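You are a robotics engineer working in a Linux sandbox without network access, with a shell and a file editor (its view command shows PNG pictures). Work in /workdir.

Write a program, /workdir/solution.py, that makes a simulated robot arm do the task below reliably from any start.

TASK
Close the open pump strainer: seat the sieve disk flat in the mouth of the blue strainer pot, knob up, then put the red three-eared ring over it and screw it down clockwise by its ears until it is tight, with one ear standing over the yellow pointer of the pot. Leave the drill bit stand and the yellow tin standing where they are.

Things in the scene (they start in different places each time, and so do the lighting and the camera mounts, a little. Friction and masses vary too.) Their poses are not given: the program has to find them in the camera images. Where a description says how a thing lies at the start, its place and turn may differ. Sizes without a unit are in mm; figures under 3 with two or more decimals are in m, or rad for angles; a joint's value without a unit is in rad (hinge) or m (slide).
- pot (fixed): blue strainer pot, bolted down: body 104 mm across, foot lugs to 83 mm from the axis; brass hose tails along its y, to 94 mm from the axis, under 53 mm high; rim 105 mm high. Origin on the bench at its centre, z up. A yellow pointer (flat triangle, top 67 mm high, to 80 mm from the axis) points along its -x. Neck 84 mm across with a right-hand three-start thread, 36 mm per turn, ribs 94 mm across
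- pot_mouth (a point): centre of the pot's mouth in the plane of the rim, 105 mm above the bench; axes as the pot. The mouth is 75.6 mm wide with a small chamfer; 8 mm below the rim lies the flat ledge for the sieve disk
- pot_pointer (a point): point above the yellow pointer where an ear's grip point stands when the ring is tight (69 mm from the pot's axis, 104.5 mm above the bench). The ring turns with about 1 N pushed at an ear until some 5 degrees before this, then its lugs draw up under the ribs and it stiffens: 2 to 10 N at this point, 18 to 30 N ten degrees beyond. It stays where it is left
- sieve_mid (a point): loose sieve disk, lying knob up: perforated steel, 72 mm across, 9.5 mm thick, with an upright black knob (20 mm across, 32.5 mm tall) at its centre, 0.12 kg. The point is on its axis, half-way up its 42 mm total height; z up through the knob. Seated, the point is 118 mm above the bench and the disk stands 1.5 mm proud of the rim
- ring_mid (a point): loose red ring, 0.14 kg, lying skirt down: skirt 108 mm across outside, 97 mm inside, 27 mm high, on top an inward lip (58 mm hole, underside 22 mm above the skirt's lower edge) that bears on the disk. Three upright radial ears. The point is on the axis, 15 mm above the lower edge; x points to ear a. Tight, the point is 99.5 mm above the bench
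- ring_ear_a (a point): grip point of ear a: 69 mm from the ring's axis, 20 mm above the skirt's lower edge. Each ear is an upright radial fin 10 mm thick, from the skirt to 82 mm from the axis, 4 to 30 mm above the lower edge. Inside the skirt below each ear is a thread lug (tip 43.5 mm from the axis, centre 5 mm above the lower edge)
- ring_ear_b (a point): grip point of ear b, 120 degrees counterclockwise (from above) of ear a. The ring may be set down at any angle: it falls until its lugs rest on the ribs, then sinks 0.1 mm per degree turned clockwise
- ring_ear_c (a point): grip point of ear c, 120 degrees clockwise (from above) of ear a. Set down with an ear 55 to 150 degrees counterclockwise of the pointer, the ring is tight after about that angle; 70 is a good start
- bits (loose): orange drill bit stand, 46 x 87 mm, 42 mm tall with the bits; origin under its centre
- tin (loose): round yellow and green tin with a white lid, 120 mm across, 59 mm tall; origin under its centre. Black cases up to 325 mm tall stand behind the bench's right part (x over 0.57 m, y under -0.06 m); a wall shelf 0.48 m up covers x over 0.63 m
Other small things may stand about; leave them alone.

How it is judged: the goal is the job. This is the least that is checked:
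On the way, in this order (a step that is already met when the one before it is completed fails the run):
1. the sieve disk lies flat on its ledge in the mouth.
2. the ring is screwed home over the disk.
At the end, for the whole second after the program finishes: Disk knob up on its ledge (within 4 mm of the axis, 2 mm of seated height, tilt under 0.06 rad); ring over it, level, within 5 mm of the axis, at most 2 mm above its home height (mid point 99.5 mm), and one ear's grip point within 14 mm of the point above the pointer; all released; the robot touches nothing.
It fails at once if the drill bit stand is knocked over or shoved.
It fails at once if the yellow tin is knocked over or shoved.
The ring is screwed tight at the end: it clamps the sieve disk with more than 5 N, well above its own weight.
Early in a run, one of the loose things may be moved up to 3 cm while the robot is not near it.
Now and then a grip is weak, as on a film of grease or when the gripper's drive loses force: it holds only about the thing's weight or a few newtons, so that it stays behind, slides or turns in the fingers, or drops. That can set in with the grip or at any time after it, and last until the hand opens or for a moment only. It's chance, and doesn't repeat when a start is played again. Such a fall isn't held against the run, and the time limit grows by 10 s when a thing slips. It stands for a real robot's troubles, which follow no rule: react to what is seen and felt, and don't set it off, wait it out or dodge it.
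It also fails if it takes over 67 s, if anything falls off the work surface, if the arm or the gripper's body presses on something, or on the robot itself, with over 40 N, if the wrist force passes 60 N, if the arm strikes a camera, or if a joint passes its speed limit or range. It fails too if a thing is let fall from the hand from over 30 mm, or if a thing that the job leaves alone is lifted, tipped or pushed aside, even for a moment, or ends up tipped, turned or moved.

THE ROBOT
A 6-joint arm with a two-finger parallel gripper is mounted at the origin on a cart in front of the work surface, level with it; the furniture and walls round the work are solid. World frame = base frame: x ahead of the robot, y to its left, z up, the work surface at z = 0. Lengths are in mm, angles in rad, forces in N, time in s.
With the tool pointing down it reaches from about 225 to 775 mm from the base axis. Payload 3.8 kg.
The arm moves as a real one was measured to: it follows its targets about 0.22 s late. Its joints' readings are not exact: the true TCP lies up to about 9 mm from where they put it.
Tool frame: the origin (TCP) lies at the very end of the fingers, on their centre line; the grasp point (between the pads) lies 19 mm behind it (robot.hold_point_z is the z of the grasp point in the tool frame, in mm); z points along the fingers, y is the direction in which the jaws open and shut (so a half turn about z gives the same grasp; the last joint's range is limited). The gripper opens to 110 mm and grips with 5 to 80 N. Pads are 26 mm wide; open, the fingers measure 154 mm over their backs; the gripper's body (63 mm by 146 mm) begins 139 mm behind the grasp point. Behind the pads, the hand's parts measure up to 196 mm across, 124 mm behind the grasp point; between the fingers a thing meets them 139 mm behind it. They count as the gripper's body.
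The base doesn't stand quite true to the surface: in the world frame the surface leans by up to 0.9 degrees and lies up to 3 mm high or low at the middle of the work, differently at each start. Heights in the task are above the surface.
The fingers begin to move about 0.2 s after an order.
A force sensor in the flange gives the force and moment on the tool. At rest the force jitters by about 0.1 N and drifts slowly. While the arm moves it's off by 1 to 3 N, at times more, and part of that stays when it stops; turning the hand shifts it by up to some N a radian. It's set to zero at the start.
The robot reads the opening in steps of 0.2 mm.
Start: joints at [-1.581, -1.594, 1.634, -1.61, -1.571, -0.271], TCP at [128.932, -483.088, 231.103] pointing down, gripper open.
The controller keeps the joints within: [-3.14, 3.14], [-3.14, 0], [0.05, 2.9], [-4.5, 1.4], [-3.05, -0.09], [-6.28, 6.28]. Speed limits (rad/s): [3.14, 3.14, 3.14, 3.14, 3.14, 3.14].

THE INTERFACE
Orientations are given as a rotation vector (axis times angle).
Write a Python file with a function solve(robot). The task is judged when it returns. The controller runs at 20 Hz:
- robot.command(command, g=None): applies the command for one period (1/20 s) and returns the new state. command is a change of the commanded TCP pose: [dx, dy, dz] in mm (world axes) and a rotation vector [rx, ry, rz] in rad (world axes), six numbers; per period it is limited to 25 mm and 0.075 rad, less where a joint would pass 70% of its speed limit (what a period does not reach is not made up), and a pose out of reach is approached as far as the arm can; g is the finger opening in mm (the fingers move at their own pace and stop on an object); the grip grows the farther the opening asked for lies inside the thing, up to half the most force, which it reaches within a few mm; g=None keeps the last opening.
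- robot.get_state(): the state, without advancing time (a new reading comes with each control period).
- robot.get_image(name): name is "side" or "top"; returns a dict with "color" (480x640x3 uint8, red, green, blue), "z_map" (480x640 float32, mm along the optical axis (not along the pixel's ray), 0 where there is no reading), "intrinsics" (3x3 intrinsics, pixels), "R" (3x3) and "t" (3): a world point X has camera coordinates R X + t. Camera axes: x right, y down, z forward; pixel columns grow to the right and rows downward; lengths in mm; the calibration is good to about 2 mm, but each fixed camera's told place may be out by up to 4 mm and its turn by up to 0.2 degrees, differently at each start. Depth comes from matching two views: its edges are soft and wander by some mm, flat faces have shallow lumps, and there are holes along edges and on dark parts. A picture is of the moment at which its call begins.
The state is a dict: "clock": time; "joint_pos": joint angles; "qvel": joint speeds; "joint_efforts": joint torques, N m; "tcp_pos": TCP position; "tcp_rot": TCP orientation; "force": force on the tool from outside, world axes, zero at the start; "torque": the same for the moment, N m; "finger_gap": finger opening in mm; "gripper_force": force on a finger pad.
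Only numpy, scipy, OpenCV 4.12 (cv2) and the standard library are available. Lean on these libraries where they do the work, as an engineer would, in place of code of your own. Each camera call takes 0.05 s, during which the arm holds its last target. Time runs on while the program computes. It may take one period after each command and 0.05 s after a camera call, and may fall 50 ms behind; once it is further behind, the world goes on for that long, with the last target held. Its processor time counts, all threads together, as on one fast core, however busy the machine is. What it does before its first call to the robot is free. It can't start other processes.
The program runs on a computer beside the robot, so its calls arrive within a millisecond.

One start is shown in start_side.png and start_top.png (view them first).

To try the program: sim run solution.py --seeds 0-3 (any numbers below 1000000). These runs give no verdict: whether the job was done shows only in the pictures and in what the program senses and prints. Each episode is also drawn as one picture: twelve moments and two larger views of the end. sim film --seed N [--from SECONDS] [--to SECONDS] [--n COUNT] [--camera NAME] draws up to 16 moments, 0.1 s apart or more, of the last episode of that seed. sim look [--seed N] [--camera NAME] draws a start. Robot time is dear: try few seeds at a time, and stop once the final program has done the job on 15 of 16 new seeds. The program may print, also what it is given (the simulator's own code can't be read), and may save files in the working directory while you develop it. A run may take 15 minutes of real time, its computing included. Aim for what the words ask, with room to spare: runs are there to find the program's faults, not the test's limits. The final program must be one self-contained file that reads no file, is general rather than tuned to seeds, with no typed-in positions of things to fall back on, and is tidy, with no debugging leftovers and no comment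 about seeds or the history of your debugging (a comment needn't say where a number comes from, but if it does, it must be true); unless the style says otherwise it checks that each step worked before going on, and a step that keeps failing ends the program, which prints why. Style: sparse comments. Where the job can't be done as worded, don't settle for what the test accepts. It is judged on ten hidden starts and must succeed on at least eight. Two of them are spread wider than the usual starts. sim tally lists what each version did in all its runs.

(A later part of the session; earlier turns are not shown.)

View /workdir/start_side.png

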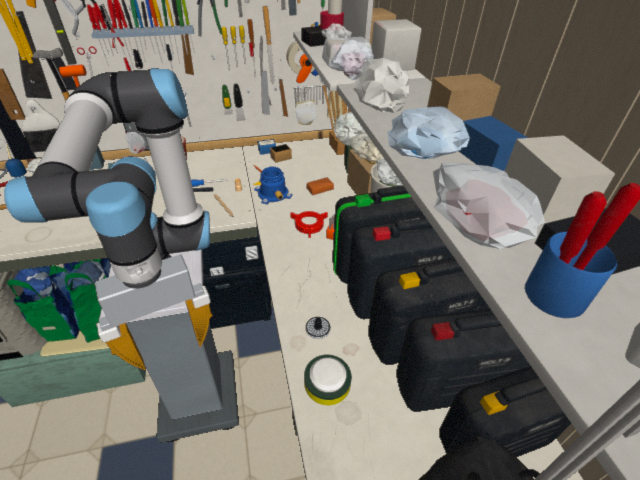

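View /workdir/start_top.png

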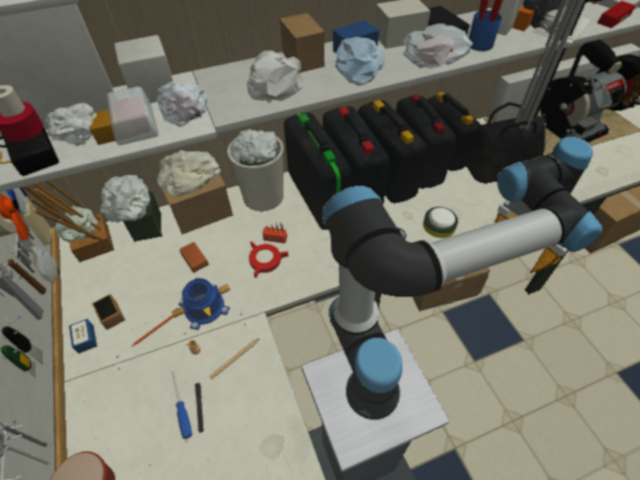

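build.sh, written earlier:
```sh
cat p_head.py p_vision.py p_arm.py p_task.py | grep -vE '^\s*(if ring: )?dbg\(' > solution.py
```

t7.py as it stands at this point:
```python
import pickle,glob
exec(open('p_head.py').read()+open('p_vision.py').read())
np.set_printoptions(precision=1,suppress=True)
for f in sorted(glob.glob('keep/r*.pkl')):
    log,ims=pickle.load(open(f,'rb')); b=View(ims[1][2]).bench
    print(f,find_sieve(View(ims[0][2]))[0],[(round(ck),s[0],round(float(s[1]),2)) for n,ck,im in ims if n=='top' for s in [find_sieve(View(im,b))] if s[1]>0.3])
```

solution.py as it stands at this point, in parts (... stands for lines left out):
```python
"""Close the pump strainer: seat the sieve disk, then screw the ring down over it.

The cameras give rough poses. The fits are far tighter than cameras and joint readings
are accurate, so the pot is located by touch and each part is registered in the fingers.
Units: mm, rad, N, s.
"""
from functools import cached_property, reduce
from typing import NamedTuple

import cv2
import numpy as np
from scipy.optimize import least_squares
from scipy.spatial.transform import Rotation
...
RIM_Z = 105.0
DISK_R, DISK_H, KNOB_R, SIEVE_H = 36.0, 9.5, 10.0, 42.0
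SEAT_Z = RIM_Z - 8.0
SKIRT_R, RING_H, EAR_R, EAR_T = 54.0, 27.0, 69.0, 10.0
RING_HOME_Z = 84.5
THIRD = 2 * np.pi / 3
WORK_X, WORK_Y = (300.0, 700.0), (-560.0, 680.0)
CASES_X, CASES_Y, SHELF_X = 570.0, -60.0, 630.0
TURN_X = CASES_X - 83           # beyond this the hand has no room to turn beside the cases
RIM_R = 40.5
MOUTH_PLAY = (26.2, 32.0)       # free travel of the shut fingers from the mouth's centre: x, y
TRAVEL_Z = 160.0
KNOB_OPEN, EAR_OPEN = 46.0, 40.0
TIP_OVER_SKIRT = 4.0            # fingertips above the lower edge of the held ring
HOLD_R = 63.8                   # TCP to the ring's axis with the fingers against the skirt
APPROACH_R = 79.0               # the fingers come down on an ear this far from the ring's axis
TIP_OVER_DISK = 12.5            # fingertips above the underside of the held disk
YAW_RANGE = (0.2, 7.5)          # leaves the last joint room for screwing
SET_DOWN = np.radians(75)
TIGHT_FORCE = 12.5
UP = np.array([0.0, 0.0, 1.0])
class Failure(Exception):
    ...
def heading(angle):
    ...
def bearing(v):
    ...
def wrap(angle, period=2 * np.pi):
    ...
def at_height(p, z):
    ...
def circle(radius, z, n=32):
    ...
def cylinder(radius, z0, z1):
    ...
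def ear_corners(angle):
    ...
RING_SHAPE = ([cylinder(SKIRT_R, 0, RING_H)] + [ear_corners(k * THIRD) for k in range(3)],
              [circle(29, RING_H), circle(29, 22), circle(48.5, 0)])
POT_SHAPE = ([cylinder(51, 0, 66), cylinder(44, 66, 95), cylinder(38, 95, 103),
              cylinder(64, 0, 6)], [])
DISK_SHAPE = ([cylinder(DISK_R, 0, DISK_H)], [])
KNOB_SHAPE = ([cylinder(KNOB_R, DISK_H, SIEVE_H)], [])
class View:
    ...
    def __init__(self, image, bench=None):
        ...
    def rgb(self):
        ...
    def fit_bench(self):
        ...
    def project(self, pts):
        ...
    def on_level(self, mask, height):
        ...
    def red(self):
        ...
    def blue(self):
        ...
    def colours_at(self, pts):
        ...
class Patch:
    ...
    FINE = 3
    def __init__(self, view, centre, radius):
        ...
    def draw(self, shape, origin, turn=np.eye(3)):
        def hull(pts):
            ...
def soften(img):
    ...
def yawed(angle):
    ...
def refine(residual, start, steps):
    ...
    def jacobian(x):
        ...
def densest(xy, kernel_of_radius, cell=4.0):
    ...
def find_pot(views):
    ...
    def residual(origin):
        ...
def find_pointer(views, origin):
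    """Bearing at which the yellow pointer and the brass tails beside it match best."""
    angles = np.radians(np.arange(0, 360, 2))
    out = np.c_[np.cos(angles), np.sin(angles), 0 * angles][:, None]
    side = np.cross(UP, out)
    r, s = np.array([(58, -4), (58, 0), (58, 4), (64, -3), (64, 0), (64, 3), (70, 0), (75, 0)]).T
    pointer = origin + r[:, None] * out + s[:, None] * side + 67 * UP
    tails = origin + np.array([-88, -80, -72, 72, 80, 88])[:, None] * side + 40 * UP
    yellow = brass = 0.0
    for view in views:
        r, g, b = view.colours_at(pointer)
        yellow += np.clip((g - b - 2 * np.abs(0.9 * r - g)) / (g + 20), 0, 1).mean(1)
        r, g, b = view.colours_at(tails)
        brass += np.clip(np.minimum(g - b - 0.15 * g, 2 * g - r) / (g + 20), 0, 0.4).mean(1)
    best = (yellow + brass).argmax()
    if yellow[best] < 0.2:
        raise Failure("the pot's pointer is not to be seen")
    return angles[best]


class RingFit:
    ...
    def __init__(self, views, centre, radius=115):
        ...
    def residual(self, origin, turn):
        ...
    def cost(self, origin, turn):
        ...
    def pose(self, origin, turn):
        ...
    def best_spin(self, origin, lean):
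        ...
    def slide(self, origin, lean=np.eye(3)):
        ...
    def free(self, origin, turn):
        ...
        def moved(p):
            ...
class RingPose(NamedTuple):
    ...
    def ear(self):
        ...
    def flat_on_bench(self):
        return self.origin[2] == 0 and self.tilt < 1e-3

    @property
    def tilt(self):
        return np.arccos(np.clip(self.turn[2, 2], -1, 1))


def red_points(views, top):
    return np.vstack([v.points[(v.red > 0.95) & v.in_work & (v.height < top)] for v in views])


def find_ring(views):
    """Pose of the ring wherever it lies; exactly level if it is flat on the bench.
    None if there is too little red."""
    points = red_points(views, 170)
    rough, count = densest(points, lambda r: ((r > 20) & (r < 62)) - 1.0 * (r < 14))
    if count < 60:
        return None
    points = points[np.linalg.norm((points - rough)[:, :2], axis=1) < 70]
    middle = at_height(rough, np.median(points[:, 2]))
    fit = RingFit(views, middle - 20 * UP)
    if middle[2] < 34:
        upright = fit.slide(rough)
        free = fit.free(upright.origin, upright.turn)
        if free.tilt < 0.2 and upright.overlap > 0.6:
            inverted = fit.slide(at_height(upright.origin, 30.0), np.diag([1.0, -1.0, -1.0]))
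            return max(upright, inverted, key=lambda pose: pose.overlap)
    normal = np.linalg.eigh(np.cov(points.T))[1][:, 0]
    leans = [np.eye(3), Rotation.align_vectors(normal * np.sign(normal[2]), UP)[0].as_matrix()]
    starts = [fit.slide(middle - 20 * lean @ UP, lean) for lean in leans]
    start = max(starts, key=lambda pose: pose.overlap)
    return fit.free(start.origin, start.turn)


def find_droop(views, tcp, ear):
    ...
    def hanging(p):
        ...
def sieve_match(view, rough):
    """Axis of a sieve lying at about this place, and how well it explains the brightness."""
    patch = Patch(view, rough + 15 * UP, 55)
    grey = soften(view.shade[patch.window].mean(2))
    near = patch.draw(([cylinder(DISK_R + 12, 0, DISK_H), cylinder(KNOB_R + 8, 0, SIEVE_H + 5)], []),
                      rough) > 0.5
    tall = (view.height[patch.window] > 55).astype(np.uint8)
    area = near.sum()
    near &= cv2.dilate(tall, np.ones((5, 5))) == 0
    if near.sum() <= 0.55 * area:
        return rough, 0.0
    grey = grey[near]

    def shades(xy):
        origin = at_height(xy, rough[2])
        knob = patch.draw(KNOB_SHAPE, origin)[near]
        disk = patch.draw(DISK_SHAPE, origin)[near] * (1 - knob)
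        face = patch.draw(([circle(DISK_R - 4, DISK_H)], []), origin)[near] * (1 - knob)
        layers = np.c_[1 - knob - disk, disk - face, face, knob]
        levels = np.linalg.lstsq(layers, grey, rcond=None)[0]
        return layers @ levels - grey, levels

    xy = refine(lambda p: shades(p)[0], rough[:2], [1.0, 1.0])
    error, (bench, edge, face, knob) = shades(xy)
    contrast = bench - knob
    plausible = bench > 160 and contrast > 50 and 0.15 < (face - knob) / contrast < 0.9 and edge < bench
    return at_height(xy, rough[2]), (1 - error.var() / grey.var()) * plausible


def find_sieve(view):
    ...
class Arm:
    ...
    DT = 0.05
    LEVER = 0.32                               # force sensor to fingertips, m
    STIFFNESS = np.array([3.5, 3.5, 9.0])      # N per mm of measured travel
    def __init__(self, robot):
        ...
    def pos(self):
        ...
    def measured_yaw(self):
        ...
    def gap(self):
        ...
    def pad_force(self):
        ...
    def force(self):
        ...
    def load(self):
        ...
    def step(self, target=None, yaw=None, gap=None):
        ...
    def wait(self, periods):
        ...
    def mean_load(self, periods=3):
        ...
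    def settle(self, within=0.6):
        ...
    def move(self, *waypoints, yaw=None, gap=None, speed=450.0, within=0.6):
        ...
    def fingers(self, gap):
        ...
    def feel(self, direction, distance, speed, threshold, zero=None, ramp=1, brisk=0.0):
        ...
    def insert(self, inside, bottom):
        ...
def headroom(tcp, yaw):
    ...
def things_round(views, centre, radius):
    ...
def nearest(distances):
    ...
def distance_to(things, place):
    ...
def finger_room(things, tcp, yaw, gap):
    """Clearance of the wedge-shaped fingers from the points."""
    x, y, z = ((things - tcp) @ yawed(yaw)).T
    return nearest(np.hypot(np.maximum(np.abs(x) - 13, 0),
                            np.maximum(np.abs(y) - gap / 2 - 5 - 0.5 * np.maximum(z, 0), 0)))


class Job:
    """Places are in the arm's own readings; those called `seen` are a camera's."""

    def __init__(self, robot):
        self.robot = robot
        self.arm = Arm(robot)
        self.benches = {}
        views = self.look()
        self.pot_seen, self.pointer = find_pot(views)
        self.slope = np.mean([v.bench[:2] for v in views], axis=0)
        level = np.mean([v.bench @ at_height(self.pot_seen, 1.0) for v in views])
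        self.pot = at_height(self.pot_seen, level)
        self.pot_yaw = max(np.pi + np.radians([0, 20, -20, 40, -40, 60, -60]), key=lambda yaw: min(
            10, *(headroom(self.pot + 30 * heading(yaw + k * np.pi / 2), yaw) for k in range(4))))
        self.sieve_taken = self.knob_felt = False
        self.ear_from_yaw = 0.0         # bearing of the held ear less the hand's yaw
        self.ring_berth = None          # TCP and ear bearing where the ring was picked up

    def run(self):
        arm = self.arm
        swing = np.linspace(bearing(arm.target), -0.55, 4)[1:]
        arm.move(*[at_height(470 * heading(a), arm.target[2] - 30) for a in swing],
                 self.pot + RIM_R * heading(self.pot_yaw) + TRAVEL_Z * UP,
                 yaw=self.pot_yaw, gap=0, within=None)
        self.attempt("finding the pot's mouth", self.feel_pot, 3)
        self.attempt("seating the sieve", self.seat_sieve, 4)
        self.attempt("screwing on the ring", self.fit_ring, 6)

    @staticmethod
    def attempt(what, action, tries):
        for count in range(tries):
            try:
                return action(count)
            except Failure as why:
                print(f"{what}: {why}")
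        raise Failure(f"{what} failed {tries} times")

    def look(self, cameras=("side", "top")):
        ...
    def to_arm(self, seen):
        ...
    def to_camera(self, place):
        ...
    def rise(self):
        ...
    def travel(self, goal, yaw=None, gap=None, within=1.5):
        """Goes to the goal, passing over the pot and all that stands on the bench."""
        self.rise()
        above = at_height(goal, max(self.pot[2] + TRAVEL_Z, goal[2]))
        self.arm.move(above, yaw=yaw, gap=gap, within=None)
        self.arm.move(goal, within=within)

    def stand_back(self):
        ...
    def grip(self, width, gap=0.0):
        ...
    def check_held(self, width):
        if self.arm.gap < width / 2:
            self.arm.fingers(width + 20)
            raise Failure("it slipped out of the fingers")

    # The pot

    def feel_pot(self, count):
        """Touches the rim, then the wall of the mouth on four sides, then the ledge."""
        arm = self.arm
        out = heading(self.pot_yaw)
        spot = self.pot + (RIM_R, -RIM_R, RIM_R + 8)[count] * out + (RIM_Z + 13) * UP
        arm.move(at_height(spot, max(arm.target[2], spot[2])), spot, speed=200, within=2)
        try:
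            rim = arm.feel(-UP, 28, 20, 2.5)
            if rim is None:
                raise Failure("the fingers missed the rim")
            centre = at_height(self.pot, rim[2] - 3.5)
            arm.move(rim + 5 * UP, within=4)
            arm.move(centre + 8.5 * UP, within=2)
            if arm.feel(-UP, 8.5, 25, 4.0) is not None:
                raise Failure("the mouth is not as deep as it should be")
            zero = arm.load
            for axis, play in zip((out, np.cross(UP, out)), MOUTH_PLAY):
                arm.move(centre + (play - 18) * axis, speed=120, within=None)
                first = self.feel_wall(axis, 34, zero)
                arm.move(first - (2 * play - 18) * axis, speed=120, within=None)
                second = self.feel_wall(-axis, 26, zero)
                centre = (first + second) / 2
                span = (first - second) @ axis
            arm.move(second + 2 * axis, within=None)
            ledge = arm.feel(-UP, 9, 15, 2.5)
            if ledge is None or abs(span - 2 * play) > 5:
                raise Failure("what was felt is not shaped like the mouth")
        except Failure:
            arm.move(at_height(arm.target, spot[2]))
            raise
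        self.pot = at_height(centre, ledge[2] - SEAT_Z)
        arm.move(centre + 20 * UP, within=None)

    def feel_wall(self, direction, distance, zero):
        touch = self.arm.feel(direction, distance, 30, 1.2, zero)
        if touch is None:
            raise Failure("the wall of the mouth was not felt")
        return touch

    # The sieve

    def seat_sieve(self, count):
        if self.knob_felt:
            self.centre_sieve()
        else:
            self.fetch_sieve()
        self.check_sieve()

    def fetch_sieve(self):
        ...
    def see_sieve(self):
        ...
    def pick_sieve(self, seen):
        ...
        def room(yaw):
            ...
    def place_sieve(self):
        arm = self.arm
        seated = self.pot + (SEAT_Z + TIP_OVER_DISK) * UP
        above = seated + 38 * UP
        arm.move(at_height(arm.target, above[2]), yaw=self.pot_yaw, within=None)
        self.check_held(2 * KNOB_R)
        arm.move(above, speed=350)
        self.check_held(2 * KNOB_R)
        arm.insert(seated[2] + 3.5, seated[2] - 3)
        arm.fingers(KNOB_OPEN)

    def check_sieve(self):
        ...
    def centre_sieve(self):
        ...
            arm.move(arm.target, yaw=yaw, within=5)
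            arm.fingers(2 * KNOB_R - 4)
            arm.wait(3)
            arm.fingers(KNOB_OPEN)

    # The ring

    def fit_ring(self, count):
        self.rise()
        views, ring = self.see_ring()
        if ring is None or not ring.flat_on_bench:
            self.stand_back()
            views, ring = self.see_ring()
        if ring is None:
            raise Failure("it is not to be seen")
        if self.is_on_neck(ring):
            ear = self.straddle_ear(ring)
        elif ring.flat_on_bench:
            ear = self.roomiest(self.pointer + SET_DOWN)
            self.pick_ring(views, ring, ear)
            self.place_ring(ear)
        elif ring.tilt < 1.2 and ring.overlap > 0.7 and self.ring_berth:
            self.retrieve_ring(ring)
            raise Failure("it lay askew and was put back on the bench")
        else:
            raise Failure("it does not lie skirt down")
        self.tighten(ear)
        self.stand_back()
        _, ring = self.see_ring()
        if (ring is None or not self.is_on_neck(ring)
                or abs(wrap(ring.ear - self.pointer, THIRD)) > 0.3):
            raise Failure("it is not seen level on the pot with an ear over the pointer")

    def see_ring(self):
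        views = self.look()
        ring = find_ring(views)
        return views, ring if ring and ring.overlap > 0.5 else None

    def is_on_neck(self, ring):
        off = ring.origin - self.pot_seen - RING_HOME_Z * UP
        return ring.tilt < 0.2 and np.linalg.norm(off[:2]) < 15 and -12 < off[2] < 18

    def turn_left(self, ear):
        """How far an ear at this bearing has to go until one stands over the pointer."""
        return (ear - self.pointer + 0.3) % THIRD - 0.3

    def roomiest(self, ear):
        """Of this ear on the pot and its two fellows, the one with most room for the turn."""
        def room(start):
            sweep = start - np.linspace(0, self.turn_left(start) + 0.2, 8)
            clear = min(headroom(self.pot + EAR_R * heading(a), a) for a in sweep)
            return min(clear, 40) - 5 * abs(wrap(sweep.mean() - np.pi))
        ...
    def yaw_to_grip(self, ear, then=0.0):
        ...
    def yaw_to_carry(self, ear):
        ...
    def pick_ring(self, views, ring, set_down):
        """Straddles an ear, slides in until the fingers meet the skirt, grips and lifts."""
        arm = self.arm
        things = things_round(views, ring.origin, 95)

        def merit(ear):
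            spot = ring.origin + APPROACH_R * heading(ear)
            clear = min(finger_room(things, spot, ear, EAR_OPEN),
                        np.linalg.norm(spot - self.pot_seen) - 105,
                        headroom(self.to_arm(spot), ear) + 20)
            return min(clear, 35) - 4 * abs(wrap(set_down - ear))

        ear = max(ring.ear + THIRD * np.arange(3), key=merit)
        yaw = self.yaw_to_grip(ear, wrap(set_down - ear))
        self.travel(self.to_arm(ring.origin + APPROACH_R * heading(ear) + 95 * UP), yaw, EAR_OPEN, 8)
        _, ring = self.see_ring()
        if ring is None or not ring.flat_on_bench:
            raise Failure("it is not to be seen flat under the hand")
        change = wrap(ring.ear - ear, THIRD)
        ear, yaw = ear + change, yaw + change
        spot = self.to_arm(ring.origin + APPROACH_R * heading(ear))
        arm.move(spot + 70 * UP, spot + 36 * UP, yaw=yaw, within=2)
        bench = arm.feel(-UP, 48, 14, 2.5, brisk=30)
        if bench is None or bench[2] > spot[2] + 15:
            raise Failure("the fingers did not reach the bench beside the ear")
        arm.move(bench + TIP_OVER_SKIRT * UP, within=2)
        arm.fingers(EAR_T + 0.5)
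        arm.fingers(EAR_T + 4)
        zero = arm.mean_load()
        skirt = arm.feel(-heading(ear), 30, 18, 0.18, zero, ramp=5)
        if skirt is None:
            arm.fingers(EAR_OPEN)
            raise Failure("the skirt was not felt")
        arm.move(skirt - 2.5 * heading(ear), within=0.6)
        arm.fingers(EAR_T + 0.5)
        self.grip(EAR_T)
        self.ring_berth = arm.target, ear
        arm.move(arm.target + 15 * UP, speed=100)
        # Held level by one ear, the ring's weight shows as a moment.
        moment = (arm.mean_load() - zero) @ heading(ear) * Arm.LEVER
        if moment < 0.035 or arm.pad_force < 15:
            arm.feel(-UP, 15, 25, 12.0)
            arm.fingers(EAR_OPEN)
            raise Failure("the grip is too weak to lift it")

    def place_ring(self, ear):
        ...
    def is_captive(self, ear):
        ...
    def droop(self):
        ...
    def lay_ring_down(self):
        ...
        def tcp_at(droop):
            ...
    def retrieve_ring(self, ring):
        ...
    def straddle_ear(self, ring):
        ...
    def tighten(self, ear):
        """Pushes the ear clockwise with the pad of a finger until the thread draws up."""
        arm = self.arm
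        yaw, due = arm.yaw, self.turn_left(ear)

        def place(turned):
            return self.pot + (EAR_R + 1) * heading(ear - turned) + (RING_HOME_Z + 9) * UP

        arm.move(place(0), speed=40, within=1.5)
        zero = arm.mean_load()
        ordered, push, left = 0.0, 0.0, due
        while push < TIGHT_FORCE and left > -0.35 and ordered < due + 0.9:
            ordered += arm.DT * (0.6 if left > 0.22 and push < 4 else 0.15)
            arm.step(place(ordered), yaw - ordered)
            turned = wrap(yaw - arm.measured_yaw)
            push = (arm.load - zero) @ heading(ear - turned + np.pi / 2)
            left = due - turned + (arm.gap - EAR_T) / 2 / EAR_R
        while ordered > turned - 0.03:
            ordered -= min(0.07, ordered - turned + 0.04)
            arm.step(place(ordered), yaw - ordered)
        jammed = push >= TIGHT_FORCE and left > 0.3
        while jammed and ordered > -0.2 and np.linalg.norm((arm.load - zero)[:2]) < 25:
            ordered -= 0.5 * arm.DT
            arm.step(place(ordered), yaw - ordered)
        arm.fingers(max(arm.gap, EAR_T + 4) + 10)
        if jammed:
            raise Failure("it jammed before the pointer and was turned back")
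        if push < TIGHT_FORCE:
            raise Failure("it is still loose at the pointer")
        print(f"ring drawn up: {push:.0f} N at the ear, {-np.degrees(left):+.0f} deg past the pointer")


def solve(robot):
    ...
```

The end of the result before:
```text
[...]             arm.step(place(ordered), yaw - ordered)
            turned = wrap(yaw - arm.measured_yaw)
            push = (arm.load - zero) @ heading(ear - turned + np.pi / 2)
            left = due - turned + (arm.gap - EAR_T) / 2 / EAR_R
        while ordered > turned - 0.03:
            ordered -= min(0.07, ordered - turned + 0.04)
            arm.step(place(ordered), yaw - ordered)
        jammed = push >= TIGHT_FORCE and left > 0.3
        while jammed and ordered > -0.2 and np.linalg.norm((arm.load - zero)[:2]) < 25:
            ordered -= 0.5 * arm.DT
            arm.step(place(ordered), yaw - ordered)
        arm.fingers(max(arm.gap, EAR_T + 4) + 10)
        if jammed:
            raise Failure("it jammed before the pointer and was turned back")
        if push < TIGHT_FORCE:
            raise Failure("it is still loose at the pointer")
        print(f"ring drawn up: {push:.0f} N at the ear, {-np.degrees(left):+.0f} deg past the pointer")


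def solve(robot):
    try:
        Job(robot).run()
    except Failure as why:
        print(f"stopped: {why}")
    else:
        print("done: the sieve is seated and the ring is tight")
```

```bash
cd /workdir; python3 - <<'E'
s=open('p_vision.py').read()
s=s.replace('''def red_points(views, top):
    return np.vstack([v.points[(v.red > 0.95) & v.in_work & (v.height < top)] for v in views])


def find_ring(views):
    """Pose of the ring wherever it lies; exactly level if it is flat on the bench.
    None if there is too little red."""
    points = red_points(views, 170)
''','''def find_ring(views, handled):
    """Pose of the ring, or None; exactly level if it is flat on the bench, which is
    taken for granted until it has been handled."""
    top = 170 if handled else 50
    points = np.vstack([v.points[(v.red > 0.95) & v.in_work & (v.height < top)] for v in views])
''')
s=s.replace('''    if middle[2] < 34:
        upright''','''    if not handled:
        return fit.slide(rough)
    if middle[2] < 34:
        upright''')
s=s.replace("return max(upright, inverted, key=lambda pose: pose.overlap)","return inverted if inverted.overlap > upright.overlap + 0.03 else upright")
s=s.replace('''    near = patch.draw(([cylinder(DISK_R + 12, 0, DISK_H), cylinder(KNOB_R + 8, 0, SIEVE_H + 5)], []),
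                      rough) > 0.5
''','''    surround = [cylinder(DISK_R + 12, 0, DISK_H), cylinder(KNOB_R + 8, 0, SIEVE_H + 5)]
    near = patch.draw((surround, []), rough) > 0.5
''')
s=s.replace("plausible = bench > 160 and contrast > 50 and 0.15 < (face - knob) / contrast < 0.9 and edge < bench","plausible = (bench > max(160, edge) and contrast > 50\n                 and 0.15 < (face - knob) / contrast < 0.9)")
open('p_vision.py','w').write(s)

s=open('p_task.py').read()
s=s.replace("ring = find_ring(views)","ring = find_ring(views, handled=self.ring_berth is not None)").replace("ring.overlap > 0.5 else","ring.overlap > 0.58 else")
s=s.replace('''        self.attempt("finding the pot's mouth", self.feel_pot, 3)
        self.attempt("seating the sieve", self.seat_sieve, 4)
        self.attempt("screwing on the ring", self.fit_ring, 6)
''','''        self.attempt("finding the pot's mouth",
                     [partial(self.feel_pot, reach) for reach in (RIM_R, -RIM_R, RIM_R + 8)])
        self.attempt("seating the sieve", [self.seat_sieve] * 4)
        self.attempt("screwing on the ring", [self.fit_ring] * 6)
''').replace('''what, action, tries):
        for count in range(tries):
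            try:
                return action(count)''','''what, tries):
        for action in tries:
            try:
                return action()''').replace("failed {tries} times","failed {len(tries)} times")
s=s.replace("feel_pot(self, count)","feel_pot(self, reach)").replace("(RIM_R, -RIM_R, RIM_R + 8)[count] * out","reach * out").replace("seat_sieve(self, count)","seat_sieve(self)").replace("fit_ring(self, count)","fit_ring(self)")
s=s.replace('''        self.arm.move(above, yaw=yaw, gap=gap, within=None)
        self.arm.move(goal, within=within)
''','''        self.arm.move(*self.route(above, yaw), yaw=yaw, gap=gap, within=None)
        self.arm.move(goal, within=within)

    def route(self, goal, yaw=None):
        """Waypoints to the goal, with a detour if the straight way grazes the cases."""
        start, yaw0 = self.arm.target, self.arm.yaw
        turn = 0.0 if yaw is None else yaw - yaw0
        room = [headroom(start + s * (goal - start), yaw0 + s * turn) for s in np.linspace(0, 1, 9)]
        if min(room) >= min(0, room[0], room[-1]):
            return [goal]
        return [np.minimum(p, [TURN_X, np.inf, np.inf]) for p in (start, goal)] + [goal]
''')
s=s.replace("arm.move(above, speed=350)","arm.move(*self.route(above), speed=350)")
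s=s.replace('''        self.travel(self.to_arm(ring.origin + APPROACH_R * heading(ear) + 95 * UP), yaw, EAR_OPEN, 8)
''','''        spot = self.to_arm(ring.origin + APPROACH_R * heading(ear))
        self.travel(spot + 95 * UP, yaw, EAR_OPEN, within=8)
''')
s=s.replace('''f"ring drawn up: {push:.0f} N at the ear, {-np.degrees(left):+.0f} deg past the pointer"''','''f"ring drawn up: {push:.0f} N, ear {-np.degrees(left):+.0f} deg past the pointer"''')
s=s.replace("def turn_left(","def turn_due(").replace("self.turn_left(","self.turn_due(")
open('p_task.py','w').write(s)
h=open('p_head.py').read().replace("cached_property, reduce","cached_property, partial, reduce").replace("The fits are far tighter than cameras and joint readings\nare accurate, so the pot","The parts' clearances are smaller than the errors of cameras\nand joints, so the pot").replace("located by touch and each part is registered in the fingers.","located by touch and each part is registered in the fingers.")
open('p_head.py','w').write(h)
E
sh build.sh; awk 'length>100{print FNR": "length}' solution.py; sed -n 1,6p solution.py
cat > t8.py <<'E'
import pickle,glob
src=open('solution.py').read().replace("    if yellow[best] < 0.2:","    print('  yellow %.2f'%yellow[best],end=' ')\n    if yellow[best] < 0.2:").replace("            return inverted if","            print('up %.2f inv %.2f tilt %.0f'%(upright.overlap,inverted.overlap,np.degrees(free.tilt)),end=' | ')\n            return inverted if")
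exec(src)
for f in sorted(glob.glob('keep/r*.pkl')):
    log,ims=pickle.load(open(f,'rb')); V=[View(i[2]) for i in ims[:2]]
    find_pot(V); find_pot(V[:1]); r=find_ring(V,True); r1=find_ring(V[:1],True); q=find_ring(V,False)
    print(r.flat_on_bench,r1.flat_on_bench,'%.2f'%q.overlap)
E
OPENBLAS_NUM_THREADS=1 python3 t8.py
```

```text
"""Close the pump strainer: seat the sieve disk, then screw the ring down over it.

The cameras give rough poses. The parts' clearances are smaller than the errors of cameras
and joints, so the pot is located by touch and each part is registered in the fingers.
Units: mm, rad, N, s.
"""
  yellow 0.76   yellow 0.77 up 0.86 inv 0.76 tilt 2 | up 0.89 inv 0.77 tilt 3 | True True 0.86
  yellow 1.27   yellow 0.68 up 0.88 inv 0.78 tilt 2 | up 0.93 inv 0.79 tilt 2 | True True 0.88
  yellow 1.43   yellow 0.74 up 0.86 inv 0.75 tilt 2 | up 0.92 inv 0.76 tilt 2 | True True 0.86
  yellow 1.23   yellow 0.78 up 0.83 inv 0.73 tilt 3 | up 0.90 inv 0.75 tilt 4 | True True 0.83
  yellow 1.16   yellow 0.81 up 0.90 inv 0.77 tilt 2 | up 0.92 inv 0.76 tilt 2 | True True 0.90
  yellow 1.39   yellow 0.76 up 0.90 inv 0.78 tilt 2 | up 0.93 inv 0.76 tilt 3 | True True 0.90
  yellow 1.32   yellow 0.74 up 0.87 inv 0.76 tilt 2 | up 0.89 inv 0.77 tilt 2 | True True 0.87
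  yellow 1.46   yellow 0.74 up 0.88 inv 0.77 tilt 3 | up 0.91 inv 0.76 tilt 2 | True True 0.88
  yellow 1.13   yellow 0.71 up 0.87 inv 0.78 tilt 3 | up 0.92 inv 0.76 tilt 3 | True True 0.87
  yellow 1.49   yellow 0.75 up 0.89 inv 0.79 tilt 2 | up 0.91 inv 0.77 tilt 2 | True True 0.89
  yellow 1.26   yellow 0.75 up 0.83 inv 0.72 tilt 3 | up 0.89 inv 0.76 tilt 2 | True True 0.83
  yellow 1.20   yellow 0.72 up 0.85 inv 0.78 tilt 2 | up 0.91 inv 0.74 tilt 3 | True True 0.85
  yellow 1.42   yellow 0.76 up 0.89 inv 0.77 tilt 2 | up 0.92 inv 0.78 tilt 2 | True True 0.89
  yellow 1.08   yellow 0.71 up 0.88 inv 0.77 tilt 2 | up 0.92 inv 0.77 tilt 2 | True True 0.88
  yellow 1.03   yellow 0.72 up 0.78 inv 0.69 tilt 2 | up 0.90 inv 0.76 tilt 3 | True True 0.78
  yellow 1.46   yellow 0.85 up 0.88 inv 0.77 tilt 3 | up 0.91 inv 0.74 tilt 2 | True True 0.88
  yellow 1.32   yellow 0.72 up 0.87 inv 0.74 tilt 2 | up 0.91 inv 0.75 tilt 2 | True True 0.87
  yellow 1.14   yellow 0.63 up 0.88 inv 0.77 tilt 2 | up 0.89 inv 0.75 tilt 3 | True True 0.88
  yellow 1.15   yellow 0.73 up 0.89 inv 0.77 tilt 2 | up 0.88 inv 0.75 tilt 2 | True True 0.89
  yellow 1.24   yellow 0.72 up 0.87 inv 0.77 tilt 2 | up 0.90 inv 0.76 tilt 2 | True True 0.87
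  yellow 1.11   yellow 0.77 up 0.88 inv 0.76 tilt 2 | up 0.91 inv 0.75 tilt 2 | True True 0.88
```

```bash
cd /workdir; md5sum solution.py; sim run solution.py --seeds 100-103; sim run solution.py --seeds 104-107
```

```text
7c258cbb20439b0bcc75bafe3b057a54  solution.py
seed 100: stopped at 87.00 s: out of time (87.0 s, 0.9 s of it while the program computed)
  peaks (forces smoothed over 0.04 s; joint_speed as a share of its limit): {'wrist_N': 17.62, 'joint_speed': 0.48}
  printed:
    sieve seated: knob -0.2 mm from its due height
    screwing on the ring: the grip is too weak to lift it
    screwing on the ring: it is stuck
    screwing on the ring: it lay askew and was put back on the bench
seed 101: ran (47.46 s, 0.26 s of it while the program computed)
  peaks (forces smoothed over 0.04 s; joint_speed as a share of its limit): {'wrist_N': 20.93, 'joint_speed': 0.46}
  printed:
    sieve seated: knob +0.0 mm from its due height
    ring drawn up: 13 N, ear +4 deg past the pointer
    done: the sieve is seated and the ring is tight
seed 102: ran (48.5 s, 0.3 s of it while the program computed)
  peaks (forces smoothed over 0.04 s; joint_speed as a share of its limit): {'wrist_N': 12.89, 'joint_speed': 0.52}
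  printed:
    sieve seated: knob -0.3 mm from its due height
    ring drawn up: 13 N, ear +4 deg past the pointer
    done: the sieve is seated and the ring is tight
seed 103: ran (49.11 s, 0.31 s of it while the program computed)
  peaks (forces smoothed over 0.04 s; joint_speed as a share of its limit): {'wrist_N': 13.77, 'joint_speed': 0.46}
  printed:
    sieve seated: knob -0.1 mm from its due height
    ring drawn up: 13 N, ear +4 deg past the pointer
    done: the sieve is seated and the ring is tight
seed 100 drawn, picture: /workdir/pics/film_45_100.png
seed 101 drawn, picture: /workdir/pics/film_45_101.png
seed 102 drawn, picture: /workdir/pics/film_45_102.png
seed 103 drawn, picture: /workdir/pics/film_45_103.png
4 run
seed 104: ran (49.17 s, 0.52 s of it while the program computed)
  peaks (forces smoothed over 0.04 s; joint_speed as a share of its limit): {'wrist_N': 13.47, 'joint_speed': 0.46}
  printed:
    sieve seated: knob -0.2 mm from its due height
    ring drawn up: 13 N, ear +6 deg past the pointer
    done: the sieve is seated and the ring is tight
seed 105: ran (46.01 s, 0.31 s of it while the program computed)
  peaks (forces smoothed over 0.04 s; joint_speed as a share of its limit): {'wrist_N': 14.08, 'joint_speed': 0.46}
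  printed:
    sieve seated: knob +0.1 mm from its due height
    ring drawn up: 13 N, ear +4 deg past the pointer
    done: the sieve is seated and the ring is tight
seed 106: ran (76.08 s, 0.57 s of it while the program computed)
  peaks (forces smoothed over 0.04 s; joint_speed as a share of its limit): {'wrist_N': 20.97, 'joint_speed': 0.46}
  printed:
    sieve seated: knob -0.4 mm from its due height
    screwing on the ring: the grip is too weak to lift it
    screwing on the ring: it turned in the fingers and was put back
    ring drawn up: 13 N, ear +2 deg past the pointer
    done: the sieve is seated and the ring is tight
seed 107: ran (45.86 s, 0.31 s of it while the program computed)
  peaks (forces smoothed over 0.04 s; joint_speed as a share of its limit): {'wrist_N': 15.88, 'joint_speed': 0.46}
  printed:
    sieve seated: knob -0.1 mm from its due height
    ring drawn up: 13 N, ear +5 deg past the pointer
    done: the sieve is seated and the ring is tight
seed 104 drawn, picture: /workdir/pics/film_49_104.png
seed 105 drawn, picture: /workdir/pics/film_49_105.png
seed 106 drawn, picture: /workdir/pics/film_49_106.png
seed 107 drawn, picture: /workdir/pics/film_49_107.png
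4 run
```

```bash
cd /workdir; sim film --seed 100 --from 34 --to 64 --n 16 --camera side; sim film --seed 100 --from 64 --to 87 --n 16 --camera side; sim film --seed 106 --from 33 --to 63 --n 16 --camera side; sim tally solution.py
```

```text
picture: /workdir/pics/part_2_100.png
picture: /workdir/pics/part_3_100.png
picture: /workdir/pics/part_4_106.png
versions 1-12: 24 runs
version 13, exp.py: 1 runs, on seeds 10; peak wrist force 17 N, highest fall 1 mm, largest shift of a thing to be left alone 1 mm
version 14, exp.py: 1 runs, on seeds 11; peak wrist force 15 N, highest fall 104 mm, largest shift of a thing to be left alone 1 mm
version 15, exp.py: 1 runs, on seeds 12; peak wrist force 19 N, highest fall 15 mm, largest shift of a thing to be left alone 1 mm
version 16, exp.py: 1 runs, on seeds 13; peak wrist force 13 N, highest fall 0 mm, largest shift of a thing to be left alone 1 mm
version 17, exp.py: 1 runs, on seeds 14; peak wrist force 17 N, highest fall 24 mm, largest shift of a thing to be left alone 1 mm
version 18, exp.py: 1 runs, on seeds 15; peak wrist force 15 N, highest fall 71 mm, largest shift of a thing to be left alone 1 mm
version 19, exp.py: 6 runs, on seeds 20-25; peak wrist force 22 N, highest fall 0 mm, largest shift of a thing to be left alone 1 mm
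version 20, exp.py: 1 runs, on seeds 16; peak wrist force 12 N, highest fall 0 mm, largest shift of a thing to be left alone 1 mm
version 21, exp.py: 1 runs, on seeds 17; peak wrist force 18 N, highest fall 0 mm, largest shift of a thing to be left alone 1 mm
version 22, exp.py: 1 runs, on seeds 18; peak wrist force 17 N, highest fall 0 mm, largest shift of a thing to be left alone 1 mm
version 23, exp.py: 2 runs, on seeds 16-17; peak wrist force 14 N, highest fall 0 mm, largest shift of a thing to be left alone 1 mm
version 24, solution.py as it stands: 8 runs, on seeds 100-107; peak wrist force 21 N, highest fall 69 mm, largest shift of a thing to be left alone 1 mm
```

View /workdir/pics/part_2_100.png

View /workdir/pics/part_3_100.png

View /workdir/pics/part_4_106.png

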